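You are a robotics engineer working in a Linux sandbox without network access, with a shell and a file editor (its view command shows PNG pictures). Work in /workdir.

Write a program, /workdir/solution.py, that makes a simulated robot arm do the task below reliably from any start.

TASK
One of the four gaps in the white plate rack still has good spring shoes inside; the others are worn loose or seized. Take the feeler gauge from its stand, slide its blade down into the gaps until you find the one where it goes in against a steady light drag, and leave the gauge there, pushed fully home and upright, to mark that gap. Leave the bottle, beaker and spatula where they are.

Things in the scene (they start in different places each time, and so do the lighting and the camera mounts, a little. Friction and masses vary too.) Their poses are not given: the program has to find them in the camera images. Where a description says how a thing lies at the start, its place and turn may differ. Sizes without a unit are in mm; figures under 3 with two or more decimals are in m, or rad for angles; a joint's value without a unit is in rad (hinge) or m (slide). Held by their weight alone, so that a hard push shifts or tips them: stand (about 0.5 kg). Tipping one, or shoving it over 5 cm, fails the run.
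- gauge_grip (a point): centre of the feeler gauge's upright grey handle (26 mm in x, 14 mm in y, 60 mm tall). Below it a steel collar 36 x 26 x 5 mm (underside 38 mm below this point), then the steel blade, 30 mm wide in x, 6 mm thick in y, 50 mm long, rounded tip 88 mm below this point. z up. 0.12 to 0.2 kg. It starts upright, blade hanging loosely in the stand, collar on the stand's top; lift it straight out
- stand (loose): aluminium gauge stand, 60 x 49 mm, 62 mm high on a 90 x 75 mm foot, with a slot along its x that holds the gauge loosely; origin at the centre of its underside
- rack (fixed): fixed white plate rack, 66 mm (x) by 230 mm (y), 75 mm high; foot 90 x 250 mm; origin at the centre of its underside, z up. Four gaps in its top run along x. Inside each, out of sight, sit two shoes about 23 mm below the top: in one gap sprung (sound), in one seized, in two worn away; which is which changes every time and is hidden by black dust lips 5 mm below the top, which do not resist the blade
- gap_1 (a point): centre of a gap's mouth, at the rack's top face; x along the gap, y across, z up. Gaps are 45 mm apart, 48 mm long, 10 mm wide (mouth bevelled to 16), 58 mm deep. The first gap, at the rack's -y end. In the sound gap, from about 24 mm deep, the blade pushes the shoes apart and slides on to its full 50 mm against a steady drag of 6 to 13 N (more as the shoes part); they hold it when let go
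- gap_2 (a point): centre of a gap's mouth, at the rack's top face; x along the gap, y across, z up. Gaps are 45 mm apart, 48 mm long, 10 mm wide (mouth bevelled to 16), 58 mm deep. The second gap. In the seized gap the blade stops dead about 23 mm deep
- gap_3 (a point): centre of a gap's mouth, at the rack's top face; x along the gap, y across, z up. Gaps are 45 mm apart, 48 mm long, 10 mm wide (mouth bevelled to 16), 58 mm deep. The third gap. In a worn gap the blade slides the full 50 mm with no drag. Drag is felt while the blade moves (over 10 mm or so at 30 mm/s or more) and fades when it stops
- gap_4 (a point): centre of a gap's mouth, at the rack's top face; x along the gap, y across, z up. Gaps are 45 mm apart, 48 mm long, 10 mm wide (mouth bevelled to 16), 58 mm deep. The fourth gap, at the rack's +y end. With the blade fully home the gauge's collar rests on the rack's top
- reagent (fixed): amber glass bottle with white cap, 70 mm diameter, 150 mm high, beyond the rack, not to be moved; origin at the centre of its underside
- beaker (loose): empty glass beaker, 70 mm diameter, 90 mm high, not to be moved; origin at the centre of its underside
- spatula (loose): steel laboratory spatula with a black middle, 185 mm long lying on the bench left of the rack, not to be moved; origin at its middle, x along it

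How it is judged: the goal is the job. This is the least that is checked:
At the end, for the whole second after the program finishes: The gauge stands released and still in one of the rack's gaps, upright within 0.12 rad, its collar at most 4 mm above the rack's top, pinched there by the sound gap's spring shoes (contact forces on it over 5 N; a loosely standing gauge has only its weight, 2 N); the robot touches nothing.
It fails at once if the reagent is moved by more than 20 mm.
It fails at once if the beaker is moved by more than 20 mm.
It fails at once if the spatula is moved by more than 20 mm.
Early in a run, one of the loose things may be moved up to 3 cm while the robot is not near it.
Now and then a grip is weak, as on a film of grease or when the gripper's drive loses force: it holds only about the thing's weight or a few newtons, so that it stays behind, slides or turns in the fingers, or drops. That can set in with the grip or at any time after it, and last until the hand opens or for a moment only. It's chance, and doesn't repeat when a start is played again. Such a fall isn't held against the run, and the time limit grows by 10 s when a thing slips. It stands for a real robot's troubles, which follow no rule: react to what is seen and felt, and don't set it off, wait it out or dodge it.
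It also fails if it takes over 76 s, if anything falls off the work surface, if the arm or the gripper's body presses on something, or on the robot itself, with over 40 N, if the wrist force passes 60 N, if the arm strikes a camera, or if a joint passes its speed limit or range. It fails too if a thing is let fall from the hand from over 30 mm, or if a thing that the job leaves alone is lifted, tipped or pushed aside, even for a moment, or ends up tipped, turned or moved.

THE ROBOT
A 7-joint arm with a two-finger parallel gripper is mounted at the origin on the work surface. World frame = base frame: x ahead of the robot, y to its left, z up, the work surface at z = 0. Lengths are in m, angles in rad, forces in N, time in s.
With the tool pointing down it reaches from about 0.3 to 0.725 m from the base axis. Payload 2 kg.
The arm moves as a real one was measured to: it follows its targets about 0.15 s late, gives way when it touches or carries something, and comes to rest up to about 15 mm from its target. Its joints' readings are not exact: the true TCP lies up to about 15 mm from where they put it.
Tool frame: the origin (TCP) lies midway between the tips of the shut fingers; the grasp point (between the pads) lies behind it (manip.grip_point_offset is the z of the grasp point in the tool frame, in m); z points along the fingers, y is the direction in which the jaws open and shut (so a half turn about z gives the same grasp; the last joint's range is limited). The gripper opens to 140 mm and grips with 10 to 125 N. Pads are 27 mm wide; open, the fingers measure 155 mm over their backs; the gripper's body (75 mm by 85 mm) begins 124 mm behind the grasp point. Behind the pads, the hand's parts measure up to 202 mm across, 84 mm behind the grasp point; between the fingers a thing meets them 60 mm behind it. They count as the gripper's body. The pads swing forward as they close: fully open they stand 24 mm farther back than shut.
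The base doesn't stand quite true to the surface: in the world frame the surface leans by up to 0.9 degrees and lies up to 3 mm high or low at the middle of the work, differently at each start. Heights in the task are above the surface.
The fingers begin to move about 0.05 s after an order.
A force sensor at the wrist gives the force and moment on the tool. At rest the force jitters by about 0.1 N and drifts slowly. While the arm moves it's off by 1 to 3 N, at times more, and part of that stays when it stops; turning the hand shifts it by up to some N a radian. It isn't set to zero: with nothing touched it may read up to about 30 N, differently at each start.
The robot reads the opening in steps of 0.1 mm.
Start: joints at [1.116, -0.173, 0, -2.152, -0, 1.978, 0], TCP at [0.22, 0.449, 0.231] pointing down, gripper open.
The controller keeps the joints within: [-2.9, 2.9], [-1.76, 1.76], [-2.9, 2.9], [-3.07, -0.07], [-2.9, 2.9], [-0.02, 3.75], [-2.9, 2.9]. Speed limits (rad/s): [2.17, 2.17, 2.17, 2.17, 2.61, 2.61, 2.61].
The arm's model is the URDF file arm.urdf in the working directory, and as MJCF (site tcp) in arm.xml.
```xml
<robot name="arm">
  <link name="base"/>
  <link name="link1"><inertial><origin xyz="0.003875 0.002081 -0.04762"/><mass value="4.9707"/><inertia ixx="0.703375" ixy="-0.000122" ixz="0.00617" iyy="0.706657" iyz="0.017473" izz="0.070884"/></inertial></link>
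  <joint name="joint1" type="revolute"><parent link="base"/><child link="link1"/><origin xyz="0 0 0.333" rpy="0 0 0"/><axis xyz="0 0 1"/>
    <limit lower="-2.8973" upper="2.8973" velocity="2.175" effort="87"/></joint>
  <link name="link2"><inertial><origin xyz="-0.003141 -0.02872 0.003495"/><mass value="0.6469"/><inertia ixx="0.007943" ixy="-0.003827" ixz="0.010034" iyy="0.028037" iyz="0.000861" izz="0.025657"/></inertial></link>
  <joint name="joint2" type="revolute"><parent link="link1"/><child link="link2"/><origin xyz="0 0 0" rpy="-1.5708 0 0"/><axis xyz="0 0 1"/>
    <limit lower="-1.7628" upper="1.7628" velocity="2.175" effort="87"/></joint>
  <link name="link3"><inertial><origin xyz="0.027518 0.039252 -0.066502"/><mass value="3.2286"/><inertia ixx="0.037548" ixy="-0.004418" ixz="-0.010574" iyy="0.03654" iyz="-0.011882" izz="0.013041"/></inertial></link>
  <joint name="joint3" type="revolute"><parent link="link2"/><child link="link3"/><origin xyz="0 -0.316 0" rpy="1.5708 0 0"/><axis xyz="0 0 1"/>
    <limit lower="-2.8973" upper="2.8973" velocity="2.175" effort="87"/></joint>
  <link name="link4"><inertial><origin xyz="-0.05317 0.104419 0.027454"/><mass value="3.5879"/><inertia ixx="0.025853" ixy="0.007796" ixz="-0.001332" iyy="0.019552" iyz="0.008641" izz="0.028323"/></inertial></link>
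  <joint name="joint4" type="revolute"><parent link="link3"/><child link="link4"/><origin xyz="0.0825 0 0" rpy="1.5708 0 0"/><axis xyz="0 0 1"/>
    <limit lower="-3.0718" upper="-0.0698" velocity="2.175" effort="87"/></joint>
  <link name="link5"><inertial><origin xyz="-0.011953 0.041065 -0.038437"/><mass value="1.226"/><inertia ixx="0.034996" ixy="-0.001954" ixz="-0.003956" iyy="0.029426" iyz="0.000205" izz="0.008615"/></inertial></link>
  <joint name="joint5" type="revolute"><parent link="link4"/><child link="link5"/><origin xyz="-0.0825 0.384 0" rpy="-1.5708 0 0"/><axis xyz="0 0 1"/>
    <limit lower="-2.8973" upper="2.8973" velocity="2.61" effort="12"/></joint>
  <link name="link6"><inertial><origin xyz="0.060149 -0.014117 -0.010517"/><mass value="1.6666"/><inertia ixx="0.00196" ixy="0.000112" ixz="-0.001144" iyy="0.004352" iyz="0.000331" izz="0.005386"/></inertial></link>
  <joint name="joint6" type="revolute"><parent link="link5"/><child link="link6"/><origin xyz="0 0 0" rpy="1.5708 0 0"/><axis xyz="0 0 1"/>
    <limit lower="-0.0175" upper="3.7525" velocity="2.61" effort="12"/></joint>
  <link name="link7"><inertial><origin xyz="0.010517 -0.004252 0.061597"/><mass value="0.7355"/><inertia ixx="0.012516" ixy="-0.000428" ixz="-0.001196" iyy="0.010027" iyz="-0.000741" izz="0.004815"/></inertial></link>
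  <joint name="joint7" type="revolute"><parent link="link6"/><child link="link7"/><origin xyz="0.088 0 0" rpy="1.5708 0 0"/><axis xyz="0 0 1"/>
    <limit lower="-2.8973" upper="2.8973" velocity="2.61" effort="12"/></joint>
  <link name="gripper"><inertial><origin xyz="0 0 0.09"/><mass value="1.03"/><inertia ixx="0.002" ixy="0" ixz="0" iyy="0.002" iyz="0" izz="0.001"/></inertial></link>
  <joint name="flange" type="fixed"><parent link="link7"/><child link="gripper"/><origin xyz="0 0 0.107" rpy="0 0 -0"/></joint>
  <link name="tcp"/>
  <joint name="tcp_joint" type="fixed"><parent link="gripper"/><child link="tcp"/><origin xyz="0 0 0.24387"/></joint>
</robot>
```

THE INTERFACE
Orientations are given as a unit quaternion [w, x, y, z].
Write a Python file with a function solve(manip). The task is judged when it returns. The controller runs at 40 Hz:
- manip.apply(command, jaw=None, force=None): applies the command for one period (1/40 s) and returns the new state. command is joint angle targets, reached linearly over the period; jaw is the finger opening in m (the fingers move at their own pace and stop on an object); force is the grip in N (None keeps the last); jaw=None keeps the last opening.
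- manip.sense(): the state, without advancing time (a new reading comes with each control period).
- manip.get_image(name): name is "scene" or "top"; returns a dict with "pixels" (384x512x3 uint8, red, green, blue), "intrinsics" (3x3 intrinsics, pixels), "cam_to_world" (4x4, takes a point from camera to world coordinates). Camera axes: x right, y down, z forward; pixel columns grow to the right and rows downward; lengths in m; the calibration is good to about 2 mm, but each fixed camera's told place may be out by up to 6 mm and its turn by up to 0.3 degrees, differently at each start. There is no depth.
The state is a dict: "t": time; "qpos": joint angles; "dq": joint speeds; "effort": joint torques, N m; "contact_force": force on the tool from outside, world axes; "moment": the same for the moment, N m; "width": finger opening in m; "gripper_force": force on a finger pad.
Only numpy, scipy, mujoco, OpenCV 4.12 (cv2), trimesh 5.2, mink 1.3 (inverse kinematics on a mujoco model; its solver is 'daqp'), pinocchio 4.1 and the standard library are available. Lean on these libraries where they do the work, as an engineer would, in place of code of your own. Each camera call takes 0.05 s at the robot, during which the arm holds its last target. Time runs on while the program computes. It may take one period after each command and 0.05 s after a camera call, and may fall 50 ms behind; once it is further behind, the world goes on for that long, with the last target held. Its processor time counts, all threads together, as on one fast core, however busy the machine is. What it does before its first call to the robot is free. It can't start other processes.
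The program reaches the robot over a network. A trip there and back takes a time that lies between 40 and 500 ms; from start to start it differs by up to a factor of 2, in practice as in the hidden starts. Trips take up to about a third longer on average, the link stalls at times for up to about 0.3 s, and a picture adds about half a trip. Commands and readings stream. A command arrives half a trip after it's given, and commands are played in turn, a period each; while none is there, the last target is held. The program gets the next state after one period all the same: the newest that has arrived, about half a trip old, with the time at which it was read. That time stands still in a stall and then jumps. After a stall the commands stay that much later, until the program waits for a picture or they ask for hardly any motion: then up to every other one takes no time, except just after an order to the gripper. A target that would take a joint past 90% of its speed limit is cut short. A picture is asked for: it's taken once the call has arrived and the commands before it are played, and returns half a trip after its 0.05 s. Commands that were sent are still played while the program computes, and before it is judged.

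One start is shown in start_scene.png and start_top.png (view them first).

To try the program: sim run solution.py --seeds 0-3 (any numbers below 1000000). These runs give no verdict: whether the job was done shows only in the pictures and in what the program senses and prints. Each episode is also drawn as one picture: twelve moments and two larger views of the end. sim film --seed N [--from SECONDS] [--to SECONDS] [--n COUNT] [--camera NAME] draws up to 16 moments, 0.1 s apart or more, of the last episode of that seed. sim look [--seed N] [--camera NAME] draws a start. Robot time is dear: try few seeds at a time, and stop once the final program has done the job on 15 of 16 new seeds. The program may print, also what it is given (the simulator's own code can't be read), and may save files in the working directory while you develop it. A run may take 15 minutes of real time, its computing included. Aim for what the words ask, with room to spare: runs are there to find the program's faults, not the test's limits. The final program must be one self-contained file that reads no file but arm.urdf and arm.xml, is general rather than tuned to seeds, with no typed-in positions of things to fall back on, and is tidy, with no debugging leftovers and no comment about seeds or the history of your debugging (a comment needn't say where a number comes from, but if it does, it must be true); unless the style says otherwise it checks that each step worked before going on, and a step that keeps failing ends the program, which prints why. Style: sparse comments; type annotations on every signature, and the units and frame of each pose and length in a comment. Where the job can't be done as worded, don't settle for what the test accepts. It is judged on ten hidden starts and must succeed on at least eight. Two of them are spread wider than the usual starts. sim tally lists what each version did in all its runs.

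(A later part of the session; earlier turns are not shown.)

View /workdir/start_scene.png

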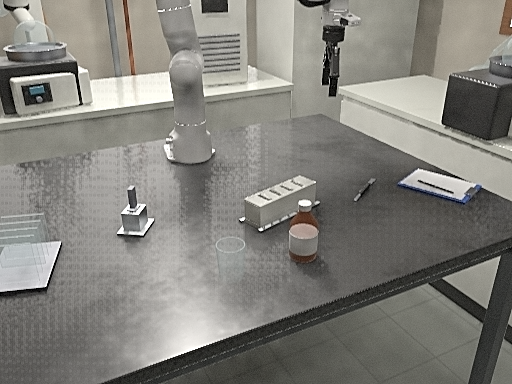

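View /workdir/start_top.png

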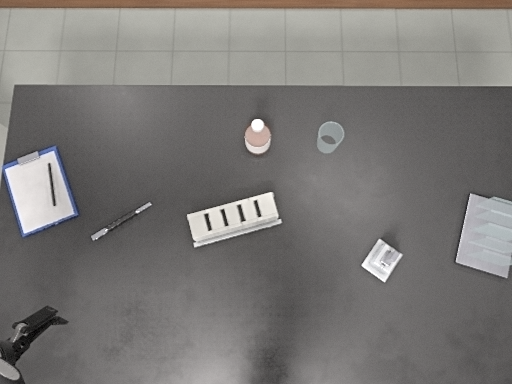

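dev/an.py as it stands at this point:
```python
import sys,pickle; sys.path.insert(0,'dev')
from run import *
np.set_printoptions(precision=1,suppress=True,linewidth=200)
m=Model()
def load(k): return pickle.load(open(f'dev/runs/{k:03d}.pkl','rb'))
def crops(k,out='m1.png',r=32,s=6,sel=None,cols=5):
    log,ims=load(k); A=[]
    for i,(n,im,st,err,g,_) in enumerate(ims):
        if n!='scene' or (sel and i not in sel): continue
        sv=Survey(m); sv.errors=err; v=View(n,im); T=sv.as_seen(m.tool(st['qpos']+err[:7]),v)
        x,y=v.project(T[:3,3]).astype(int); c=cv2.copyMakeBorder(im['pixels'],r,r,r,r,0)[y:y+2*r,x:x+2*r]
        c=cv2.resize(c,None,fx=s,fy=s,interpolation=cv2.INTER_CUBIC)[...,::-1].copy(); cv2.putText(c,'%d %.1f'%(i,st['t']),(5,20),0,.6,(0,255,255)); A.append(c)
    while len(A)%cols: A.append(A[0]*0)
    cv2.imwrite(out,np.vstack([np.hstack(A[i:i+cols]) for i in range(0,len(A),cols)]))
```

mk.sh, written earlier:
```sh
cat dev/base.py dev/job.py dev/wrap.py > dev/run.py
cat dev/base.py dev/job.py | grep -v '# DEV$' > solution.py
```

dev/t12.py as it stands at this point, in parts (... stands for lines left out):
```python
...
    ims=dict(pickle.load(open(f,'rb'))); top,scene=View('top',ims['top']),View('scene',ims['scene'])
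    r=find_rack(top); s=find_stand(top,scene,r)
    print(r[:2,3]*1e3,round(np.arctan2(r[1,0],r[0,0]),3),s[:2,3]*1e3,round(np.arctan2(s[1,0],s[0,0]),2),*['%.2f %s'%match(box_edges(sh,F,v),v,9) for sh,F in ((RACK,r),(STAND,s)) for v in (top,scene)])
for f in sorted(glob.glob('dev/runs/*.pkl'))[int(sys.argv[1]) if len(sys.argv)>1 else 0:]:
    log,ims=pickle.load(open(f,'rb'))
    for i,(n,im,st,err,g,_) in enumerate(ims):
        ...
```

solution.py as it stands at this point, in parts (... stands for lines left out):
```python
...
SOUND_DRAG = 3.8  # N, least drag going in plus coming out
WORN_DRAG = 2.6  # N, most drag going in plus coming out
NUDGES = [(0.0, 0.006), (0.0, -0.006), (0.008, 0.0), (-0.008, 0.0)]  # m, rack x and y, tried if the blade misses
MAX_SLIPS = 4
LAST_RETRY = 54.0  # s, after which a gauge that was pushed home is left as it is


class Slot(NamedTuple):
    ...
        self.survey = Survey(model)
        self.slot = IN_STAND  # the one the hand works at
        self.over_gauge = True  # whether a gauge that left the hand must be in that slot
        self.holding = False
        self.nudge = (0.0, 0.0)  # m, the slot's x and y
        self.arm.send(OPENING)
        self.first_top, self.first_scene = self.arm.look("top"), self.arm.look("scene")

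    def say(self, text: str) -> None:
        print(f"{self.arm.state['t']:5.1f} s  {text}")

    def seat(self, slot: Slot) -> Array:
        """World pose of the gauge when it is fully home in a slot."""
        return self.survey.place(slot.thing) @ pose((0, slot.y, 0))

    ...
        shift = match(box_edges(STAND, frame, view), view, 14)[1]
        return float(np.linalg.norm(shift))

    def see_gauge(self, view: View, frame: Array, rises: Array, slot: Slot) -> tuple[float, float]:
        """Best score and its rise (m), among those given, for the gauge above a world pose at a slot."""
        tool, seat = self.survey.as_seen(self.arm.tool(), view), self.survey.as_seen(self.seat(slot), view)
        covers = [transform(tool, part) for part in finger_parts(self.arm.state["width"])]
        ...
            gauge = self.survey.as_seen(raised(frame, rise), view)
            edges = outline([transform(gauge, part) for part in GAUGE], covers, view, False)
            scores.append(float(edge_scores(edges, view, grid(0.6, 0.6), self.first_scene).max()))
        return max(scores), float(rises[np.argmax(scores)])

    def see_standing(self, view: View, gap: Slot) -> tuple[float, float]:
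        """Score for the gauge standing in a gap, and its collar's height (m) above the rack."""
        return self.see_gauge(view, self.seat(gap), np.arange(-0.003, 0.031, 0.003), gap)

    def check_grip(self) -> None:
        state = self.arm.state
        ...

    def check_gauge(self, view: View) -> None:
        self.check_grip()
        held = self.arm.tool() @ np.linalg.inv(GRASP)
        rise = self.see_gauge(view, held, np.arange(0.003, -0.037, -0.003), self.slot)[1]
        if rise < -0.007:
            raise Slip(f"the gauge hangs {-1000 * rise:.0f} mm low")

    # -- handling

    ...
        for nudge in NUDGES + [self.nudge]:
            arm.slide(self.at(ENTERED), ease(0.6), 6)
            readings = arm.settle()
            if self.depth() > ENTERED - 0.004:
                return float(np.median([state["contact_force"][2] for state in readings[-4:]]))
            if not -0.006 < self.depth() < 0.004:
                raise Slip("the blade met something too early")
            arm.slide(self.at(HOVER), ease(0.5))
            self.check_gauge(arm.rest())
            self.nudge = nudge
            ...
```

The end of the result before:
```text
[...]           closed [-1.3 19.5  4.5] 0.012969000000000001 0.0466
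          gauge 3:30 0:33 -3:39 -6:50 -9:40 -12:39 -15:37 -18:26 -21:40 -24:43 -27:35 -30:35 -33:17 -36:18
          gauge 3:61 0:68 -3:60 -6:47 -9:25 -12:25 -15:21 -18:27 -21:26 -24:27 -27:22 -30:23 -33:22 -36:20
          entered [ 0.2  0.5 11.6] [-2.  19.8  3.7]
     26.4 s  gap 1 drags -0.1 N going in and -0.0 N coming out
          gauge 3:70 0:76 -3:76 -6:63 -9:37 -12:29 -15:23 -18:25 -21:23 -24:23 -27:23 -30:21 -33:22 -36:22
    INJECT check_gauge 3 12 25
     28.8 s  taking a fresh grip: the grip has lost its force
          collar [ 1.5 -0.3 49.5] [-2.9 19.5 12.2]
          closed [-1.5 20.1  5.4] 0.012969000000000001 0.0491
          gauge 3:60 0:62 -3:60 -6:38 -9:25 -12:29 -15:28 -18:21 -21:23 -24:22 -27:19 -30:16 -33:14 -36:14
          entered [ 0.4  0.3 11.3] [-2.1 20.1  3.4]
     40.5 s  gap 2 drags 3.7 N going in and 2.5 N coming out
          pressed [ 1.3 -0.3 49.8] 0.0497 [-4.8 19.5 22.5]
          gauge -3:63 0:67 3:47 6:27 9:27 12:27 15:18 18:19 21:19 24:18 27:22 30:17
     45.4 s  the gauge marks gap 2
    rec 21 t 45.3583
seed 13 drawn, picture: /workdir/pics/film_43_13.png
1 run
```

```bash
cd /workdir; cat > dev/t15.py <<'E'
from an import *
import glob
def corners(b): return np.array(list(product(*zip(b.low,b.high))))
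for f in sorted(glob.glob('dev/runs/*.pkl')):
    log,ims=pickle.load(open(f,'rb')); bg=View('scene',ims[1][1])
    for i,(n,im,st,err,g,_) in enumerate(ims):
        T=m.tool(st['qpos']+err[:7])
        if 'stand' not in g or n!='scene' or not .01<st['width']<.016 or T[2,3]<.12 or np.linalg.norm(T[:2,3]-g['stand'][:2,3])>.03: continue
        v=View(n,im); sv=Survey(m); sv.errors=err; sv.guesses=g; tool=sv.as_seen(T,v); S=sv.as_seen(sv.place('stand'),v)
        fing=[transform(tool,p) for p in finger_parts(st['width'])]; rs=np.arange(.003,-.037,-.003); o=[]
        for cov,b in (([transform(S,SLOT_INSIDE)],bg),([transform(S,corners(STAND[1]))],None),([transform(S,corners(STAND[1]))],bg)):
            sc=np.array([edge_scores(outline([transform(sv.as_seen(raised(T@np.linalg.inv(GRASP),r),v),p) for p in GAUGE],fing+cov,v,False),v,grid(.6,.6),b).max() for r in rs])
            o.append('%.2f/%.2f@%d'%(sc[:4].max(),sc[4:].max(),rs[4:][sc[4:].argmax()]*1e3))
        print(f[-7:-4],i,*o)
E
python dev/t15.py
```

```text
000 9 0.69/0.33@-9 0.70/0.37@-9 0.69/0.33@-9
001 8 0.72/0.30@-9 0.83/0.50@-9 0.70/0.32@-9
002 8 0.79/0.47@-9 0.84/0.59@-9 0.83/0.57@-9
003 8 0.40/0.21@-9 0.62/0.37@-9 0.40/0.19@-9
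005 8 0.56/0.21@-9 0.65/0.25@-9 0.58/0.22@-9
006 8 0.51/0.23@-9 0.59/0.38@-9 0.55/0.31@-9
007 9 0.52/0.27@-12 0.66/0.42@-9 0.52/0.31@-9
008 8 0.33/0.44@-12 0.58/0.63@-12 0.33/0.44@-9
008 13 0.44/0.26@-12 0.65/0.35@-9 0.44/0.28@-9
009 13 0.82/0.67@-9 0.84/0.70@-9 0.83/0.65@-9
010 8 0.57/0.36@-9 0.71/0.49@-9 0.57/0.37@-9
011 8 0.77/0.28@-9 0.80/0.44@-9 0.76/0.37@-9
013 11 0.56/0.37@-9 0.63/0.34@-9 0.56/0.28@-12
014 8 0.40/0.43@-9 0.53/0.56@-9 0.40/0.43@-9
015 8 0.69/0.62@-9 0.77/0.75@-9 0.72/0.64@-9
015 12 0.53/0.34@-9 0.68/0.45@-9 0.61/0.37@-9
016 8 0.56/0.43@-9 0.63/0.41@-9 0.56/0.36@-9
017 9 0.67/0.28@-9 0.74/0.34@-9 0.67/0.26@-9
018 8 0.57/0.30@-15 0.68/0.36@-12 0.57/0.22@-12
019 8 0.43/0.20@-12 0.59/0.32@-9 0.56/0.25@-12
020 12 0.76/0.33@-15 0.83/0.45@-9 0.75/0.35@-9
021 11 0.50/0.43@-24 0.61/0.50@-9 0.50/0.40@-9
```

```bash
cd /workdir; python - <<'E'
j=open('dev/job.py').read()
def rep(a,b):
    global j
    assert a in j,a
    j=j.replace(a,b)
rep('''slot: Slot) -> tuple[float, float]:
        """Best score and its rise (m), among those given, for the gauge above a world pose at a slot."""''','''slot: Slot) -> Array:
        """Scores for the gauge being at each rise (m) above a world pose, in or over a slot."""''')
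rep("        return max(scores), float(rises[np.argmax(scores)])\n","        return np.array(scores)\n")
rep('''        return self.see_gauge(view, self.seat(gap), np.arange(-0.003, 0.031, 0.003), gap)
''','''        heights = np.arange(-0.003, 0.031, 0.003)
        scores = self.see_gauge(view, self.seat(gap), heights, gap)
        return float(scores.max()), float(heights[scores.argmax()])
''')
rep('''        held = self.arm.tool() @ np.linalg.inv(GRASP)
        rise = self.see_gauge(view, held, np.arange(0.003, -0.037, -0.003), self.slot)[1]
        if rise < -0.007:
            raise Slip(f"the gauge hangs {-1000 * rise:.0f} mm low")
''','''        drops = np.arange(-0.003, 0.037, 0.003)
        scores = self.see_gauge(view, self.arm.tool() @ np.linalg.inv(GRASP), -drops, self.slot)
        if scores.max() > 1.2 * scores[drops < 0.007].max() and self.seen_low < MAX_SEEN_LOW:
            self.seen_low += 1
            raise Slip(f"the gauge hangs {1000 * drops[scores.argmax()]:.0f} mm low")
''')
rep("MAX_SLIPS = 4\n","MAX_SLIPS = 4\nMAX_SEEN_LOW = 2  # after that, poor light is the likelier cause and slips are left to touch\n")
rep("        self.holding = False\n        self.nudge","        self.holding = False\n        self.seen_low = 0\n        self.nudge")
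rep('''            if self.depth() > ENTERED - 0.004:
''','''            if self.depth() > ENTERED - 0.004:
                across = float(offset(self.seat(self.slot), arm.tool())[1])
                if abs(across - self.nudge[1]) > 0.002:  # led aside by the bevel
                    self.nudge = (self.nudge[0], across)
''')
rep("if not -0.006 < self.depth() < 0.004:","if not -0.009 < self.depth() < 0.005:")
open('dev/job.py','w').write(j)
E
sh dev/mk.sh; sed -n '/-- job/,$p' solution.py; awk 'length>120' solution.py; python -m pyflakes solution.py 2>&1 | head
```

```bash
cd /workdir; sed -n '1,/-- job/p' solution.py
```

```text
# ---------------------------------------------------------------- job

OPENING = 0.056  # m
CAGE = 0.017  # m, an opening that guides the handle without gripping it
GRIP_FORCE = 80.0  # N
GAUGE_WEIGHT = 1.6  # N
LOOK_HEIGHT = 0.2  # m, world z of the TCP when it is shown to the cameras
CLEAR_HEIGHT = 0.24  # m, world z of the TCP at which the blade clears the bottle

# Depths of the blade's tip below the mouth of a slot, m
LIFTED = -0.028
HOVER = -0.018
ENTERED = 0.011
ABOVE_SHOES = 0.017
IN_SHOES = (0.027, 0.041)
PROBED = 0.045

STROKE_TIME = 0.68  # s, from ENTERED to PROBED
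SOUND_DRAG = 3.8  # N, least drag going in plus coming out
WORN_DRAG = 2.6  # N, most drag going in plus coming out
NUDGES = [(0.0, 0.006), (0.0, -0.006), (0.008, 0.0), (-0.008, 0.0)]  # m, rack x and y, tried if the blade misses
MAX_SLIPS = 4
MAX_SEEN_LOW = 2  # after that, poor light is the likelier cause and slips are left to touch
LAST_RETRY = 54.0  # s, after which a gauge that was pushed home is left as it is


class Slot(NamedTuple):
    thing: str
    y: float  # m, in the thing's frame
    name: str


IN_STAND = Slot("stand", 0.0, "the stand")
GAPS = [Slot("rack", y, f"gap {k + 1}") for k, y in enumerate(GAP_Y)]


class Slip(Exception):
    """The gauge is not in the hand as it should be."""


class Job:
    def __init__(self, manip: Any, model: Model) -> None:
        self.arm = Arm(manip, model)
        self.survey = Survey(model)
        self.slot = IN_STAND  # the one the hand works at
        self.over_gauge = True  # whether a gauge that left the hand must be in that slot
        self.holding = False
        self.seen_low = 0
        self.nudge = (0.0, 0.0)  # m, the slot's x and y
        self.arm.send(OPENING)
        self.first_top, self.first_scene = self.arm.look("top"), self.arm.look("scene")

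    def say(self, text: str) -> None:
        print(f"{self.arm.state['t']:5.1f} s  {text}")

    def seat(self, slot: Slot) -> Array:
        """World pose of the gauge when it is fully home in a slot."""
        return self.survey.place(slot.thing) @ pose((0, slot.y, 0))

    def at(self, depth: float) -> Array:
        """World pose of the TCP that puts the blade's tip at a depth (m) in the present slot."""
        return self.seat(self.slot) @ pose((*self.nudge, BLADE_LENGTH - depth)) @ GRASP

    def clear(self) -> Array:
        """World pose of the TCP high above the present slot."""
        return raised(self.at(0), CLEAR_HEIGHT - self.at(0)[2, 3])

    def depth(self, state: State | None = None) -> float:
        """Depth (m) of the blade's tip in the present slot, if the gauge is held as it should be."""
        return float(offset(self.at(0), self.arm.tool(state))[2])

    # -- seeing

    def see_hand(self, view: View, radius: float) -> bool:
        """Looks for the fingers within a radius (pixels) and updates the calibration."""
        arm, survey = self.arm, self.survey
        tool = survey.as_seen(arm.tool(), view)
        covers = [transform(tool, HAND_BODY)]
        if self.holding:
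            covers += [transform(tool @ np.linalg.inv(GRASP), part) for part in GAUGE[:2]]
        edges = outline([transform(tool, part) for part in finger_parts(arm.state["width"])], covers, view, True)
        score, shift = match(edges, view, radius)
        if score < 0.3:
            return False
        survey.add("hand", view, shift, arm.state["qpos"])
        survey.fit()
        arm.offsets = survey.errors[Survey.PARTS["hand"]]
        return True

    def show_hand(self, backdrop: Array, lean: tuple[float, float], yaw: float) -> tuple[View, View] | None:
        """Leans the hand (rad about world x and y) so that the top camera sees it in front of a world pose.

        Returns the top and scene pictures if the fingers were found in both.
        """
        spot = self.first_top.on_plane(self.first_top.project(backdrop[:3, 3]), LOOK_HEIGHT)
        reach = np.hypot(*spot[:2])
        spot[:2] *= np.clip(reach, 0.4, 0.65) / reach
        self.arm.swing(pose(spot, (*lean, 0)) @ pose(rotvec=(0, 0, yaw)) @ DOWN)
        scene, top = self.arm.rest(), self.arm.look("top")
        return (top, scene) if all([self.see_hand(scene, 11), self.see_hand(top, 13)]) else None

    def survey_from_rack(self) -> None:
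        """Calibrates the hand over the rack and, with the view to it free, finds the stand."""
        rack = self.survey.place("rack")
        for along in (-0.03, 0.01):
            views = self.show_hand(rack @ pose((0, along, 0)), (-0.55, -0.15), 1.3)
            if views:
                self.survey.enter("stand", STAND, find_stand(*views, rack), *views)
                return
        raise Failure("the fingers are not to be seen")

    def stand_shift(self, view: View) -> float:
        """How far (pixels) the stand is seen from its known place."""
        frame = self.survey.as_seen(self.survey.place("stand"), view)
        shift = match(box_edges(STAND, frame, view), view, 14)[1]
        return float(np.linalg.norm(shift))

    def see_gauge(self, view: View, frame: Array, rises: Array, slot: Slot) -> Array:
        """Scores for the gauge being at each rise (m) above a world pose, in or over a slot."""
        tool, seat = self.survey.as_seen(self.arm.tool(), view), self.survey.as_seen(self.seat(slot), view)
        covers = [transform(tool, part) for part in finger_parts(self.arm.state["width"])]
        covers.append(transform(seat, SLOT_INSIDE))
        scores = []
        for rise in rises:
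            gauge = self.survey.as_seen(raised(frame, rise), view)
            edges = outline([transform(gauge, part) for part in GAUGE], covers, view, False)
            scores.append(float(edge_scores(edges, view, grid(0.6, 0.6), self.first_scene).max()))
        return np.array(scores)

    def see_standing(self, view: View, gap: Slot) -> tuple[float, float]:
        """Score for the gauge standing in a gap, and its collar's height (m) above the rack."""
        heights = np.arange(-0.003, 0.031, 0.003)
        scores = self.see_gauge(view, self.seat(gap), heights, gap)
        return float(scores.max()), float(heights[scores.argmax()])

    def check_grip(self) -> None:
        state = self.arm.state
        if not 0.010 < state["width"] < 0.0165:
            raise Slip(f"the fingers are {1000 * state['width']:.1f} mm apart")
        if state["gripper_force"] < 0.4 * GRIP_FORCE:
            raise Slip("the grip has lost its force")

    def check_gauge(self, view: View) -> None:
        self.check_grip()
        drops = np.arange(-0.003, 0.037, 0.003)
        scores = self.see_gauge(view, self.arm.tool() @ np.linalg.inv(GRASP), -drops, self.slot)
        if scores.max() > 1.2 * scores[drops < 0.007].max() and self.seen_low < MAX_SEEN_LOW:
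            self.seen_low += 1
            raise Slip(f"the gauge hangs {1000 * drops[scores.argmax()]:.0f} mm low")

    # -- handling

    def align(self, depth: float) -> View:
        """Brings the hand exactly over the slot, at a blade depth (m) in free space; returns the last picture."""
        arm = self.arm
        for tries_left in (3, 2, 1, 0):
            view = arm.rest()
            if self.holding:
                self.check_grip()
            self.see_hand(view, 4)
            miss = np.linalg.norm(offset(self.at(depth), arm.tool()))
            if self.holding and miss > 0.008:
                raise Slip("the blade is caught")
            if miss < (0.0018 if tries_left else 0.004):
                return view
            arm.correct()
            arm.slide(self.at(depth), ease(0.35))
        raise Failure(f"the hand does not settle over {self.slot.name}")

    def grasp(self, start: float) -> None:
        """Surrounds the handle at a blade depth (m), runs the loose fingers down to the collar and grips."""
        arm = self.arm
        arm.slide(self.at(start), ease(0.8), 6)
        arm.settle()
        if arm.held_up():
            raise Slip("the open fingers met something")
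        arm.grip(CAGE, 10.0)
        end = BLADE_LENGTH + 0.006
        arm.slide(self.at(end), cruise((end - start) / 0.045), 10)
        arm.settle()
        arm.relax()
        arm.grip(SHUT, GRIP_FORCE)
        arm.rest()
        self.holding, arm.load = True, GAUGE_WEIGHT
        self.check_grip()

    def release(self) -> None:
        self.holding, self.arm.load = False, 0.0
        self.arm.relax()
        self.arm.grip(OPENING, GRIP_FORCE)
        self.arm.rest()
        if self.arm.state["width"] < 2 * CAGE:
            raise Failure("the hand does not open")

    def take_from_stand(self) -> None:
        arm = self.arm
        arm.swing(self.at(LIFTED))
        if self.stand_shift(self.align(LIFTED)) > 1.2:
            self.say("the stand has moved")
            arm.slide(self.clear(), ease(0.6))
            self.survey_from_rack()
            arm.swing(self.clear())
            arm.slide(self.at(LIFTED), ease(0.7))
            if self.stand_shift(self.align(LIFTED)) > 2.5:
                raise Failure("the stand is not where it was found")
        self.grasp(BLADE_LENGTH - 0.014)
        arm.slide(self.at(LIFTED), ease(1.0))
        self.check_gauge(arm.rest())

    def set_down(self) -> None:
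        """Lowers a gauge that may hang low until it is seated in the nearest slot."""
        arm = self.arm
        self.slot = min([IN_STAND] + GAPS, key=lambda slot: np.linalg.norm(offset(self.seat(slot), arm.tool())[:2]))
        self.over_gauge = True
        arm.slide(self.at(self.depth()), ease(0.3))
        for _ in range(8):
            if self.depth() > PROBED - 0.002 or not arm.gripping():
                return
            arm.slide(self.at(min(self.depth() + 0.038, BLADE_LENGTH - 0.002)), cruise(0.7), 4)
            arm.settle()
            if arm.held_up():
                return
        raise Failure("the gauge cannot be set down")

    def find_fallen(self) -> None:
        """Moves above the gap into which the gauge has fallen."""
        self.arm.slide(self.clear(), ease(0.7))
        view = self.arm.rest()
        score, self.slot = max((self.see_standing(view, gap)[0], gap) for gap in GAPS)
        if score < 0.4:
            raise Failure("the gauge has fallen and does not stand in a gap")
        self.arm.swing(self.clear())

    def recover(self) -> None:
        """Takes a fresh grip on a gauge in a gap, or gets ready to take it from the stand."""
        if self.holding and self.arm.gripping():
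            self.set_down()
        self.release()
        if not self.over_gauge:
            self.find_fallen()
        if self.slot is IN_STAND:
            self.arm.slide(self.at(LIFTED), ease(0.7))
        else:
            self.over_gauge = False
            self.grasp(ABOVE_SHOES - 0.002)
            self.over_gauge = True

    def carry_to(self, gap: Slot) -> None:
        """Brings the blade from wherever it is to just above a gap."""
        arm, last = self.arm, self.slot
        if last is IN_STAND:
            self.slot, self.over_gauge = gap, False
            arm.swing(self.at(HOVER - 0.035), CLEAR_HEIGHT)
            arm.slide(self.at(HOVER), ease(0.6), 10)
        else:
            arm.slide(self.at(HOVER), ease(0.7))
            if gap is not last:
                self.check_gauge(arm.rest())
                self.slot, self.over_gauge = gap, False
                arm.slide(self.at(HOVER), ease(0.5 + 3 * abs(gap.y - last.y)), 6)
        self.check_gauge(self.align(HOVER))
        self.over_gauge = True

    # -- probing

    def enter_gap(self) -> float:
        """Puts the blade's tip into the gap; returns the wrist's upward force (N) with the blade free."""
        arm = self.arm
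        for nudge in NUDGES + [self.nudge]:
            arm.slide(self.at(ENTERED), ease(0.6), 6)
            readings = arm.settle()
            if self.depth() > ENTERED - 0.004:
                across = float(offset(self.seat(self.slot), arm.tool())[1])
                if abs(across - self.nudge[1]) > 0.002:  # led aside by the bevel
                    self.nudge = (self.nudge[0], across)
                return float(np.median([state["contact_force"][2] for state in readings[-4:]]))
            if not -0.009 < self.depth() < 0.005:
                raise Slip("the blade met something too early")
            arm.slide(self.at(HOVER), ease(0.5))
            self.check_gauge(arm.rest())
            self.nudge = nudge
            arm.slide(self.at(HOVER), ease(0.4))
        raise Failure(f"the blade does not go into {self.slot.name}")

    def stroke(self, depth: float) -> float:
        """Slides the blade to a depth (m); returns the wrist's upward force (N) while it moved among the shoes."""
        arm = self.arm
        readings = arm.slide(self.at(depth), cruise(STROKE_TIME), 16) + arm.settle()
        self.check_grip()
        moving = {state["t"]: state for state in readings if np.abs(state["dq"]).max() > 0.03}.values()
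        forces = [state["contact_force"][2] for state in moving if IN_SHOES[0] < self.depth(state) < IN_SHOES[1]]
        return float(np.median(forces)) if len(forces) >= 3 else np.nan

    def stopped_dead(self) -> bool:
        """Whether pressing a little harder brings no more travel."""
        before = self.depth()
        self.arm.slide(raised(self.arm.aim(), -0.006), ease(0.3))
        self.arm.settle()
        return self.depth() < before + 0.002

    def is_sound(self) -> bool:
        """Tries the gap below the blade."""
        free = self.enter_gap()
        for _ in range(2):
            push = self.stroke(PROBED) - free
            if self.depth() < ABOVE_SHOES:
                raise Slip("the blade met something above the shoes")
            if self.depth() < np.mean(IN_SHOES) and self.stopped_dead():
                self.say(f"{self.slot.name} stops the blade at {1000 * self.depth():.0f} mm")
                return False
            pull = free - self.stroke(ENTERED)
            self.say(f"{self.slot.name} drags {push:.1f} N going in and {pull:.1f} N coming out")
            # The sum is free of the sensor's drift; a gauge that slides in the fingers drags one way only.
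            if push + pull > SOUND_DRAG and min(push, pull) > 1.0:
                return True
            if push + pull < WORN_DRAG and push < 2.0:
                return False
        raise Slip("the drag is unclear")

    def leave_home(self) -> None:
        """Pushes the gauge fully home, lets go and draws back."""
        arm = self.arm
        arm.slide(self.at(BLADE_LENGTH + 0.012), cruise(1.0), 22)
        arm.settle()
        if not any(self.stopped_dead() for _ in range(3)) or self.depth() < BLADE_LENGTH - 0.005:
            raise Slip("the gauge does not come home")
        self.release()
        arm.slide(self.at(LIFTED - 0.025), ease(0.8))
        score, height = self.see_standing(arm.rest(), self.slot)
        if score < 0.25 or height > 0.007:
            raise (Slip if arm.state["t"] < LAST_RETRY else Failure)("the gauge is not seen to be home")

    def run(self) -> None:
        self.survey.enter("rack", RACK, find_rack(self.first_top), self.first_top, self.first_scene)
        self.survey_from_rack()
        if not any(self.show_hand(self.survey.place("stand"), lean, -0.8) for lean in ((0.45, -0.3), (0.6, -0.15))):
            raise Failure("the fingers are not to be seen")
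        queue, slips, slipped = GAPS * 2, 0, False
        while queue:
            try:
                if slipped:
                    self.recover()
                    slipped = False
                if not self.holding:
                    self.take_from_stand()
                self.carry_to(queue[0])
                if self.is_sound():
                    self.leave_home()
                    self.say(f"the gauge marks {self.slot.name}")
                    return
                queue.pop(0)
            except Slip as reason:
                slips, slipped = slips + 1, True
                if slips > MAX_SLIPS:
                    raise Failure(f"the grip keeps failing: {reason}") from reason
                self.say(f"taking a fresh grip: {reason}")
        raise Failure("no gap drags")


def solve(manip: Any) -> None:
    try:
        Job(manip, Model()).run()
    except Failure as reason:
        print(f"Stopped: {reason}")
solution.py:11:1: 'dataclasses.dataclass' imported but unused
```

```text
"""Mark the plate rack's sound gap with the feeler gauge.

The rack, the stand and the fingers are found by fitting edge models to both cameras. One least-squares
fit of these sightings gives the joint offsets, the camera errors and the places of the things. The gaps
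are then probed in turn and told apart by the force on the moving blade.

Lengths are in m and angles in rad. A pose is a 4x4 matrix from a thing's own frame to the world frame.
"""
from __future__ import annotations

from dataclasses import dataclass
from itertools import product
from typing import Any, Callable, NamedTuple

import cv2
import mink
import mujoco
import numpy as np
from scipy.optimize import least_squares

Array = np.ndarray
State = dict[str, Any]
cv2.setNumThreads(1)


class Failure(Exception):
    """A step that could not be done."""


def pose(xyz: Any = (0, 0, 0), rotvec: Any = (0, 0, 0)) -> Array:
    """Transform from a translation (m) and a rotation vector (rad), both in the parent frame."""
    out = np.eye(4)
    out[:3, :3] = cv2.Rodrigues(np.asarray(rotvec, float))[0]
    out[:3, 3] = xyz
    return out


def raised(frame: Array, height: float) -> Array:
    """A world pose moved up by a height (m)."""
    return pose((0, 0, height)) @ frame


def transform(frame: Array, points: Array) -> Array:
    """Points (m) given in a frame, expressed in its parent."""
    return points @ frame[:3, :3].T + frame[:3, 3]


def offset(frame: Array, other: Array) -> Array:
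    """Origin of one world pose (other) in the frame of another, m."""
    return (other[:3, 3] - frame[:3, 3]) @ frame[:3, :3]


# ---------------------------------------------------------------- shapes

class Box(NamedTuple):
    low: tuple[float, float, float]  # m, shape frame
    high: tuple[float, float, float]  # m, shape frame
    dark: bool  # a flat patch darker than its surroundings


def block(size_x: float, size_y: float, z0: float, z1: float, y: float = 0.0, dark: bool = False) -> Box:
    """Box centred on x = 0 and the given y; all in m, shape frame."""
    return Box((-size_x / 2, y - size_y / 2, z0), (size_x / 2, y + size_y / 2, z1), dark)


def prism(profile: Any, width: float) -> Array:
    """Corners (m) of a (y, z) profile drawn out to a width along x, both given in mm in the shape frame."""
    return np.array([(x, y, z) for y, z in profile for x in (-width / 2, width / 2)]) / 1000


# m; the rack and stand frames have their origins at the centre of the top face, z up
RACK_HEIGHT = 0.075
STAND_HEIGHT = 0.062
GAP_Y = 0.045 * (np.arange(4) - 1.5)
RACK = [block(0.066, 0.230, -RACK_HEIGHT, 0.0)] + [block(0.048, 0.011, 0.0, 1e-4, y, dark=True) for y in GAP_Y]
STAND = [block(0.090, 0.075, -STAND_HEIGHT, -0.054), block(0.060, 0.049, -0.054, 0.0),
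         block(0.026, 0.014, 0.007, 0.067)]

# m; the gauge frame has its origin at the centre of the collar's underside, z up
BLADE_LENGTH = 0.050
GAUGE = [prism([(-3, 0), (3, 0), (3, -48), (0, -50), (-3, -48)], 30),
         prism([(-13, 0), (13, 0), (13, 5), (-13, 5)], 36),
         prism([(-7, 5), (7, 5), (7, 68), (-7, 68)], 26)]
SLOT_INSIDE = prism([(-5, -8), (5, -8), (5, -60), (-5, -60)], 36)  # hidden from view when the gauge is home
DOWN = pose(rotvec=(np.pi, 0, 0))
# TCP in the gauge frame, m: on the collar, which then stops the gauge from sliding up
GRASP = pose((0, 0, 0.0055)) @ DOWN

HAND_BODY = prism([(-75, -142), (75, -142), (75, -200), (-75, -200)], 40)  # m, tool frame
HAND_CENTRE = np.array([0, 0, -0.06])  # m, tool frame: middle of the fingers' outline


def finger_parts(opening: float) -> list[Array]:
    """Convex parts of both fingers (m, tool frame) at an opening (m)."""
    shut = -0.049  # rad, lean of the 100 mm links
    lean = np.arcsin(opening / 0.2 + np.sin(shut))
    slide = np.array([500 * opening, 100 * (np.cos(lean) - np.cos(shut))])  # mm
    cos, sin = np.cos(lean - shut), np.sin(lean - shut)
    parts = [prism(np.array(profile) + slide, width) for profile, width in (
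        ([(0, 0), (7, 0), (7, -63), (0, -63)], 26),
        ([(0, -37), (11, -37), (11, -73), (0, -73)], 23),
        ([(5, -68), (30, -74), (30, -83), (5, -83)], 21))]
    parts += [prism((np.array(profile) - pivot) @ [[cos, -sin], [sin, cos]] + pivot, width)
              for profile, pivot, width in (
                  ([(2.7, -74), (12.7, -74), (17.7, -178), (7.7, -178)], (12.7, -178), 31),
                  ([(19, -85), (30, -82), (52, -150), (42, -153)], (30.6, -184.5), 25))]
    return parts + [part * [1, -1, 1] for part in parts]


# ---------------------------------------------------------------- vision

STROKE = 4  # edge samples whose gradients are averaged
CELL = 0.004  # m per pixel of a plan view


class View:
    """One picture with its calibration and brightness gradients."""

    def __init__(self, name: str, shot: dict[str, Any]) -> None:
        self.name = name
        self.intrinsics = np.asarray(shot["intrinsics"], float)
        self.camera = np.asarray(shot["cam_to_world"], float)  # world pose, m
        self.grey = cv2.GaussianBlur(cv2.cvtColor(shot["pixels"], cv2.COLOR_RGB2GRAY).astype(np.float32), (0, 0), 0.6)
        self.gradient = np.dstack([cv2.Sobel(self.grey, -1, dx, 1 - dx, scale=1 / 8) for dx in (1, 0)])

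    def project(self, points: Array, camera: Array | None = None) -> Array:
        """Pixels of world points (m), optionally for another world pose of the camera."""
        camera = self.camera if camera is None else camera
        rays = (points - camera[:3, 3]) @ camera[:3, :3] @ self.intrinsics.T
        return rays[..., :2] / rays[..., 2:]

    def on_plane(self, pixel: Array, z: float) -> Array:
        """World point (m) at height z (m) that is seen at a pixel."""
        ray = self.camera[:3, :3] @ np.linalg.solve(self.intrinsics, [*pixel, 1.0])
        return self.camera[:3, 3] + ray * (z - self.camera[2, 3]) / ray[2]


class Edges(NamedTuple):
    pixels: Array  # strokes x STROKE x 2
    normals: Array  # outward, in the picture
    dark: Array  # whether the inside is usually the darker side


def box_edges(shape: list[Box], frame: Array, view: View) -> Edges:
    """Strokes along the visible edges of a shape at a world pose."""
    eye = transform(np.linalg.inv(frame), view.camera[:3, 3])
    scale = view.intrinsics[0, 0] / np.linalg.norm(eye)
    lines, centres, dark = [], [], []
    for box in shape:
        bounds = np.array([box.low, box.high])
        facing = np.array([eye < bounds[0], eye > bounds[1]])
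        for axis, i, j in product(range(3), (0, 1), (0, 1)):
            a, b = (axis + 1) % 3, (axis + 2) % 3
            faces = int(facing[i, a]) + int(facing[j, b])
            length = bounds[1, axis] - bounds[0, axis]
            seen = length * scale * np.sqrt(1 - eye[axis] ** 2 / (eye @ eye))
            if faces == 0 or (box.dark and faces == 2) or seen < 2:
                continue
            count = max(1, round(seen / 5))
            line = np.empty((count * STROKE, 3))
            line[:, axis] = bounds[0, axis] + length * (np.arange(len(line)) + 1) / (len(line) + 1)
            line[:, a], line[:, b] = bounds[i, a], bounds[j, b]
            lines.append(line)
            centres += [bounds.mean(0)] * count
            dark += [box.dark] * count
    points = np.concatenate(lines)
    hidden = np.zeros(len(points), bool)
    for box in (solid for solid in shape if not solid.dark):
        hits = (np.array([np.add(box.low, 2e-4), np.add(box.high, -2e-4)])[:, None] - points) / (eye - points + 1e-12)
        hidden |= np.maximum(hits.min(0).max(1), 0) < hits.max(0).min(1)
    keep = ~hidden.reshape(-1, STROKE).any(1)
    pixels = view.project(transform(frame, points)).reshape(-1, STROKE, 2)
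    tangent = pixels[:, -1] - pixels[:, 0]
    normals = tangent[:, ::-1] * [1, -1] / np.linalg.norm(tangent, axis=1, keepdims=True)
    outward = pixels.mean(1) - view.project(transform(frame, np.array(centres)))
    normals *= np.where((normals * outward).sum(1) < 0, -1, 1)[:, None]
    return Edges(pixels[keep], normals[keep], np.array(dark)[keep])


def outline(parts: list[Array], covers: list[Array], view: View, dark: bool) -> Edges:
    """Strokes around convex parts, except where others (covers) overlap them; corners in m, world frame."""
    zoom = 8
    corners = view.project(np.concatenate(parts))
    origin = np.floor(corners.min(0)) - 3
    size = ((corners.max(0) + 3 - origin) * zoom).astype(int)
    shown, covered = np.zeros((2, *size[::-1]), np.uint8)
    for canvas, group in ((shown, parts), (covered, covers)):
        for part in group:
            hull = cv2.convexHull(np.round((view.project(part) - origin) * zoom * 16).astype(np.int32))
            cv2.fillConvexPoly(canvas, hull, 1, shift=4)
    covered = cv2.dilate(covered, np.ones((zoom + 1, zoom + 1)))
    rims = [contour[::6, 0] for contour in cv2.findContours(shown, cv2.RETR_LIST, cv2.CHAIN_APPROX_NONE)[0]]
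    strokes = np.concatenate([rim[:len(rim) // STROKE * STROKE] for rim in rims]).reshape(-1, STROKE, 2)
    tangent = strokes[:, -1] - strokes[:, 0]
    length = np.linalg.norm(tangent, axis=1)
    keep = (length > 1.8 * zoom) & ~covered[strokes[..., 1], strokes[..., 0]].any(1)
    normals = tangent[keep, ::-1] * [-1, 1] / length[keep, None]
    return Edges(strokes[keep] / zoom + origin, normals, np.full(len(normals), dark))


def edge_scores(edges: Edges, view: View, shifts: Array, before: View | None = None) -> Array:
    """How well the strokes lie on image edges (0 to 1) for each pixel shift; those there before don't count."""
    where = (edges.pixels.reshape(1, -1, 2) + shifts[:, None]).astype(np.float32)

    def sample(picture: View) -> Array:
        return cv2.remap(picture.gradient, where, None, cv2.INTER_CUBIC).reshape(len(shifts), -1, STROKE, 2).mean(2)

    gradient = sample(view)
    across = (gradient * edges.normals).sum(2)
    along = (gradient * edges.normals[:, ::-1] * [1, -1]).sum(2)
    strength = (np.maximum(across, -np.where(edges.dark, 0.5, 1) * across) - 0.5 * np.abs(along)).clip(0)
    if before is not None:
        strength = (strength - np.maximum(np.sign(across) * (sample(before) * edges.normals).sum(2), 0)).clip(0)
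    # Rare directions weigh more, or long shapes would slide along themselves.
    weights = 1 / ((edges.normals @ edges.normals.T) ** 8).sum(1)
    return strength / (strength + 7) @ weights / weights.sum()


def grid(radius: float, step: float) -> Array:
    """A square of pixel shifts."""
    ticks = np.arange(-radius, radius + step / 2, step)
    return np.stack(np.meshgrid(ticks, ticks), -1).reshape(-1, 2)


def match(edges: Edges, view: View, radius: float) -> tuple[float, Array]:
    """Best score and its pixel shift within a radius (pixels)."""
    score, best = 0.0, np.zeros(2)
    for span, step in ((radius, 1.0), (0.8, 0.4), (0.3, 0.1)):
        shifts = best + grid(span, step)
        scores = edge_scores(edges, view, shifts)
        score, best = float(scores.max()), shifts[scores.argmax()]
    return score, best


def sweep(top: View, z: float, rate: Callable[[Array], Array], peaks: int) -> list[Array]:
    """Likely world poses, best first, from rating plan views of the plane at height z (m) at every turn."""
    half = 150
    to_image = top.intrinsics @ np.linalg.inv(top.camera)[:3]
    cells = np.array([[CELL, 0, -half * CELL], [0, CELL, -half * CELL], [0, 0, 0], [0, 0, 1]])
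    found = []
    for yaw in np.arange(-np.pi / 2, np.pi / 2, np.pi / 24):
        frame = pose((0.5, 0, z), (0, 0, yaw))  # centred on the arm's reach
        rating = rate(cv2.warpPerspective(top.grey, to_image @ frame @ cells, (2 * half, 2 * half),
                                          flags=cv2.INTER_LINEAR | cv2.WARP_INVERSE_MAP,
                                          borderMode=cv2.BORDER_REPLICATE))
        rows, cols = np.nonzero((rating == cv2.dilate(rating, np.ones((9, 9)))) & (rating > 0.3 * rating.max()))
        spots = transform(frame, np.c_[cols - half, rows - half, 0 * cols] * CELL)
        reach = np.hypot(spots[:, 0], spots[:, 1])
        values = np.where((reach > 0.28) & (reach < 0.8) & (spots[:, 0] > 0.15), rating[rows, cols], -1)
        found += [(values[k], pose(spots[k], (0, 0, yaw))) for k in np.argsort(-values)[:peaks]]
    return [frame for _, frame in sorted(found, key=lambda item: -item[0])]


def rate_gaps(plan: Array) -> Array:
    template = np.ones((57, 17), np.float32)
    rows = (np.arange(57) - 28) * CELL
    template[np.abs(rows[:, None] - GAP_Y).min(1) < 0.0055, 2:-2] = 0
    padded = cv2.copyMakeBorder(plan, 28, 28, 8, 8, cv2.BORDER_REPLICATE)
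    return cv2.matchTemplate(padded, template - template.mean(), cv2.TM_CCORR)


def rate_foot(plan: Array) -> Array:
    level = np.log(plan + 40)
    rating = np.zeros_like(plan)
    for axis, reach, run in ((1, 11, (1, 15)), (0, 9, (19, 1))):
        slope = np.abs(cv2.Sobel(level, -1, axis, 1 - axis, scale=1 / 8))
        side = cv2.blur(slope / (slope + 0.08), run)
        rating += np.roll(side, reach, axis) + np.roll(side, -reach, axis)
    return rating


def refine(shape: list[Box], frame: Array, top: View, turns: Array) -> tuple[float, Array]:
    """Best score and world pose among small turns (rad) and level shifts of a shape in the top view."""
    frames = [frame @ pose(rotvec=(0, 0, turn)) for turn in turns]
    (score, shift), best = max(((match(box_edges(shape, f, top), top, 3), f) for f in frames), key=lambda t: t[0][0])
    best[:3, 3] = top.on_plane(top.project(best[:3, 3]) + shift, best[2, 3])
    return score, best


def find_rack(top: View) -> Array:
    """World pose of the rack."""
    frame = sweep(top, RACK_HEIGHT, rate_gaps, 1)[0]
    for span in (0.09, 0.02):
        score, frame = refine(RACK, frame, top, np.linspace(-span, span, 9))
    if score < 0.45:
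        raise Failure("the rack is not to be seen")
    return frame


def find_stand(top: View, scene: View, rack: Array) -> Array:
    """World pose of the stand, given that of the rack."""
    feet = [f for f in sweep(top, 0.005, rate_foot, 4) if np.any(np.abs(offset(rack, f)[:2]) > (0.07, 0.15))]
    tries = [refine(STAND, raised(foot, STAND_HEIGHT - 0.005), top, np.zeros(1)) for foot in feet[:20]]
    _, frame = max(tries, key=lambda t: t[0] + match(box_edges(STAND, t[1], scene), scene, 6)[0])
    for span in (0.12, 0.04):
        score, frame = refine(STAND, frame, top, np.linspace(-span, span, 7))
    if score < 0.3:
        raise Failure("the stand is not to be seen")
    return frame


# ---------------------------------------------------------------- arm

RATE = 40  # Hz
# The arm behaves as a spring and damper in each joint and at the flange, with dry friction (SI units).
JOINT_SPRING = np.diag([40.0, 30, 50, 25, 35, 25, 10])
JOINT_DAMPER = np.diag([4.0, 6, 5, 5, 3, 2, 1])
FLANGE_SPRING = np.diag([750.0, 750, 750, 15, 15, 15])
FLANGE_DAMPER = np.diag([37.0, 37, 37, 2, 2, 2])
FRICTION = np.array([0.65, 1.05, 0.55, 0.93, 0.75, 0.88, 0.48])
BIAS = np.array([0.0, -1.3, 0.0, 0.95, 0.0, 0.0, 0.0])
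SHUT = 0.004  # m, the opening ordered for a grip


class Model:
    """Kinematics and dynamics of the arm."""

    def __init__(self) -> None:
        self.model = mujoco.MjModel.from_xml_path("arm.xml")
        self.data = mujoco.MjData(self.model)
        self.flange = self.model.body("gripper").id
        self.config = mink.Configuration(self.model)
        self.reach = mink.FrameTask("tcp", "site", position_cost=1.0, orientation_cost=0.3, lm_damping=0.1)
        self.elbow = mink.PostureTask(self.model, cost=np.array([0, 0, 0.01, 0, 0, 0, 0]))
        self.elbow.set_target(np.zeros(7))
        self.limits = [mink.ConfigurationLimit(self.model, min_distance_from_limits=0.08)]

    def tool(self, q: Array) -> Array:
        """World pose of the TCP."""
        self.data.qpos[:] = q
        mujoco.mj_kinematics(self.model, self.data)
        out = np.eye(4)
        out[:3, :3], out[:3, 3] = self.data.site_xmat[0].reshape(3, 3), self.data.site_xpos[0]
        return out

    def joints(self, target: Array, seed: Array) -> Array:
        """Joint angles near the seed that put the TCP at a world pose."""
        self.config.update(seed)
        self.reach.set_target(mink.SE3.from_matrix(target))
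        for _ in range(60):
            step = mink.solve_ik(self.config, [self.reach, self.elbow], 1.0, "daqp", damping=1e-6, limits=self.limits)
            self.config.integrate_inplace(step, 1.0)
            if np.abs(step).max() < 1e-3:
                break
        if np.abs(self.reach.compute_error(self.config)).max() > 2e-3:
            raise Failure(f"the hand cannot reach {target[:3, 3].round(3)}")
        return self.config.q.copy()

    def response(self, q: Array) -> tuple[Array, Array, Array, Array]:
        """Stiffness, damping and inertia in joint space, and the torque that carries 1 N at the flange."""
        self.tool(q)
        mujoco.mj_comPos(self.model, self.data)
        mujoco.mj_makeM(self.model, self.data)
        jacobian, inertia = np.zeros((6, 7)), np.zeros((7, 7))
        mujoco.mj_jacBody(self.model, self.data, jacobian[:3], jacobian[3:], self.flange)
        for row, unit in zip(inertia, np.eye(7)):
            mujoco.mj_mulM(self.model, self.data, row, unit)
        return (JOINT_SPRING + jacobian.T @ FLANGE_SPRING @ jacobian,
                JOINT_DAMPER + jacobian.T @ FLANGE_DAMPER @ jacobian, inertia, jacobian[2])


def ease(duration: float) -> Array:
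    """Minimum-jerk progress from 0 to 1, one value per period."""
    u = np.linspace(0, 1, int(duration * RATE) + 2)[1:]
    return u ** 3 * (10 - 15 * u + 6 * u ** 2)


def cruise(duration: float) -> Array:
    """Progress from 0 to 1 at a steady speed between short ramps, one value per period."""
    speed = np.convolve(np.ones(max(1, round(duration * RATE))), np.hanning(9))
    return np.cumsum(speed) / speed.sum()


class Arm:
    """Moves the arm, feeding its friction, damping and inertia forward."""

    def __init__(self, manip: Any, model: Model) -> None:
        self.manip, self.model = manip, model
        self.state: State = manip.sense()
        self.wanted = np.array(self.state["qpos"])  # as the joints read
        self.command = self.wanted.copy()
        self.offsets = np.zeros(7)  # true minus read angles
        self.heading = np.zeros(7)  # which way each joint last turned, -1 to 1
        self.trim = np.zeros(7)  # N m
        self.load = 0.0  # N

    def tool(self, state: State | None = None) -> Array:
        """Measured world pose of the TCP."""
        return self.model.tool((state or self.state)["qpos"] + self.offsets)

    def aim(self) -> Array:
        """World pose at which the TCP is meant to be."""
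        return self.model.tool(self.wanted + self.offsets)

    def gripping(self) -> bool:
        """Whether something keeps the fingers from shutting."""
        return bool(self.state["width"] > 2 * SHUT)

    def send(self, jaw: float | None = None, force: float | None = None) -> None:
        """Plays one period; jaw is the opening in m."""
        self.state = self.manip.apply(self.command, jaw, force)

    def follow(self, path: Array, limit: float = np.inf) -> list[State]:
        """Plays a joint path and returns the readings.

        Given a limit (N), it breaks off if the wrist force changes by that much or the load leaves the fingers.
        """
        padded = np.vstack([self.wanted, path, path[-1], path[-1]])
        start, readings = self.state["contact_force"], []
        for before, q, after in zip(padded, padded[1:], padded[2:]):
            stiffness, damping, inertia, carry = self.model.response(q)
            self.heading = np.clip(self.heading + np.clip((after - q) / 2e-4, -0.7, 0.7), -1, 1)
            torque = (inertia @ (after - 2 * q + before) * RATE ** 2 + damping @ (after - before) * RATE / 2
                      + FRICTION * self.heading + BIAS + self.trim + self.load * carry)
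            self.wanted, self.command = q, q + np.linalg.solve(stiffness, torque)
            self.send()
            readings.append(self.state)
            emptied = self.load > 0 and not self.gripping() and limit < np.inf
            if emptied or np.linalg.norm(self.state["contact_force"] - start) > limit:
                return readings + self.follow(q[None])
        return readings

    def solve(self, target: Array, seed: Array) -> Array:
        """Joint readings for a world pose of the TCP."""
        return self.model.joints(target, seed + self.offsets) - self.offsets

    def curve(self, middle: Array, end: Array, progress: Array) -> Array:
        """Joint path from the present target through the middle angles to the end angles."""
        return np.vander(progress, 3) @ np.polyfit([0, 0.5, 1], [self.wanted, middle, end], 2)

    def swing(self, target: Array, arch: float = 0.0) -> None:
        """Moves through free space to a world pose of the TCP; halfway it is above both ends and z = arch (m)."""
        end = self.solve(target, self.wanted)
        halfway = (self.wanted + end) / 2
        middle = self.model.tool(halfway + self.offsets)
        middle[2, 3] = max(middle[2, 3], self.aim()[2, 3], target[2, 3], arch)
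        via = self.solve(middle, halfway)
        turn = (np.abs(via - self.wanted) + np.abs(end - via)).max()
        self.follow(self.curve(via, end, ease(max(1.35 * turn, 1.5 * np.sqrt(turn), 0.3))))

    def slide(self, target: Array, progress: Array, limit: float = np.inf) -> list[State]:
        """Moves the TCP straight to a nearby world pose; the limit (N) is as for follow."""
        halfway = mink.SE3.from_matrix(self.aim()).interpolate(mink.SE3.from_matrix(target), 0.5)
        middle = self.solve(halfway.as_matrix(), self.wanted)
        return self.follow(self.curve(middle, self.solve(target, middle), progress), limit)

    def correct(self) -> None:
        """Works off the error left at rest in free space."""
        error = self.wanted - self.state["qpos"]
        stiffness = self.model.response(self.wanted)[0]
        self.wanted = self.wanted - error
        self.trim += 0.5 * stiffness @ error
        self.follow(self.wanted + ease(0.3)[:, None] * error)

    def look(self, name: str) -> View:
        """Takes a picture; the state read with it is later than every command given."""
        view = View(name, self.manip.get_image(name))
        self.state = self.manip.sense()
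        return view

    def rest(self) -> View:
        """Lets the arm come to rest; returns the scene picture."""
        for _ in range(3):
            for _ in range(5):
                self.send()
            view = self.look("scene")
            if np.abs(self.state["dq"]).max() < 0.04:
                break
        return view

    def settle(self) -> list[State]:
        """Holds until the readings show the arm at rest; returns them."""
        readings = []
        for count in range(2 * RATE):
            self.send()
            readings.append(self.state)
            if count >= 0.35 * RATE and np.abs(self.state["dq"]).max() < 0.015:
                break
        return readings

    def held_up(self) -> bool:
        """Whether something keeps the resting hand above its target."""
        return bool(self.tool()[2, 3] - self.aim()[2, 3] > 0.003)

    def relax(self) -> None:
        """Stops pressing, by taking the present place as the target."""
        self.slide(self.tool(), ease(0.3))

    def grip(self, opening: float, force: float) -> None:
        """Moves the jaws gently to an opening (m) with a force (N)."""
        width = self.state["width"]
        for share in np.linspace(0, 1, max(4, int(abs(opening - width) / 0.1 * RATE)))[1:]:
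            self.send(width + share * (opening - width), force)


# ---------------------------------------------------------------- calibration

class Sighting(NamedTuple):
    view: View
    pixel: Array
    qpos: Array | None  # joint readings, if it is the hand that was seen


class Survey:
    """Fits joint offsets, camera errors and the places of the rack and stand to all sightings."""

    PARTS = {"hand": slice(0, 7), "top": slice(7, 13), "scene": slice(13, 19),
             "rack": slice(19, 22), "stand": slice(22, 25)}
    SPREAD = np.r_[[0.01] * 7, ([0.0035] * 3 + [0.003] * 3) * 2, [0.05, 0.05, 0.004] * 2]  # rad and m
    PIXEL_NOISE = 0.35

    def __init__(self, model: Model) -> None:
        self.model = model
        self.errors = np.zeros(len(self.SPREAD))
        self.guesses: dict[str, Array] = {}  # world poses
        self.sightings: dict[str, list[Sighting]] = {"hand": []}

    def place(self, thing: str) -> Array:
        """World pose of the rack or the stand."""
        return pose(self.errors[self.PARTS[thing]]) @ self.guesses[thing]

    def camera(self, view: View, errors: Array) -> Array:
        """Corrected world pose of a camera."""
        return view.camera @ pose(*errors[self.PARTS[view.name]].reshape(2, 3))

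    def as_seen(self, frame: Array, view: View) -> Array:
        """The world pose at which the view's own calibration shows a true world pose."""
        return view.camera @ np.linalg.inv(self.camera(view, self.errors)) @ frame

    def predict(self, thing: str, view: View, qpos: Array | None, errors: Array) -> Array:
        """Pixel of the hand's centre or of a thing's origin."""
        error = errors[self.PARTS[thing]]
        if qpos is None:
            point = self.guesses[thing][:3, 3] + error
        else:
            point = transform(self.model.tool(qpos + error), HAND_CENTRE)
        return view.project(point, self.camera(view, errors))

    def add(self, thing: str, view: View, shift: Array, qpos: Array | None = None) -> None:
        """Notes that a thing was seen shifted by some pixels from where it was expected."""
        self.sightings[thing].append(Sighting(view, self.predict(thing, view, qpos, self.errors) + shift, qpos))

    def fit(self) -> None:
        def misfit(scaled: Array) -> Array:
            errors = scaled * self.SPREAD
            return np.concatenate([(self.predict(thing, s.view, s.qpos, errors) - s.pixel) / self.PIXEL_NOISE
                                   for thing, group in self.sightings.items() for s in group] + [scaled])

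        best = least_squares(misfit, self.errors / self.SPREAD, loss="soft_l1", f_scale=2, ftol=1e-3)
        self.errors = best.x * self.SPREAD

    def enter(self, thing: str, shape: list[Box], frame: Array, top: View, scene: View) -> None:
        """Starts afresh with a thing found at a world pose in the top view."""
        self.guesses[thing] = frame
        self.errors[self.PARTS[thing]] = 0
        self.sightings[thing] = []
        for view, radius in ((top, 1), (scene, 9)):
            shift = match(box_edges(shape, frame, view), view, radius)[1]
            self.sightings[thing].append(Sighting(view, view.project(frame[:3, 3]) + shift, None))


# ---------------------------------------------------------------- job
```

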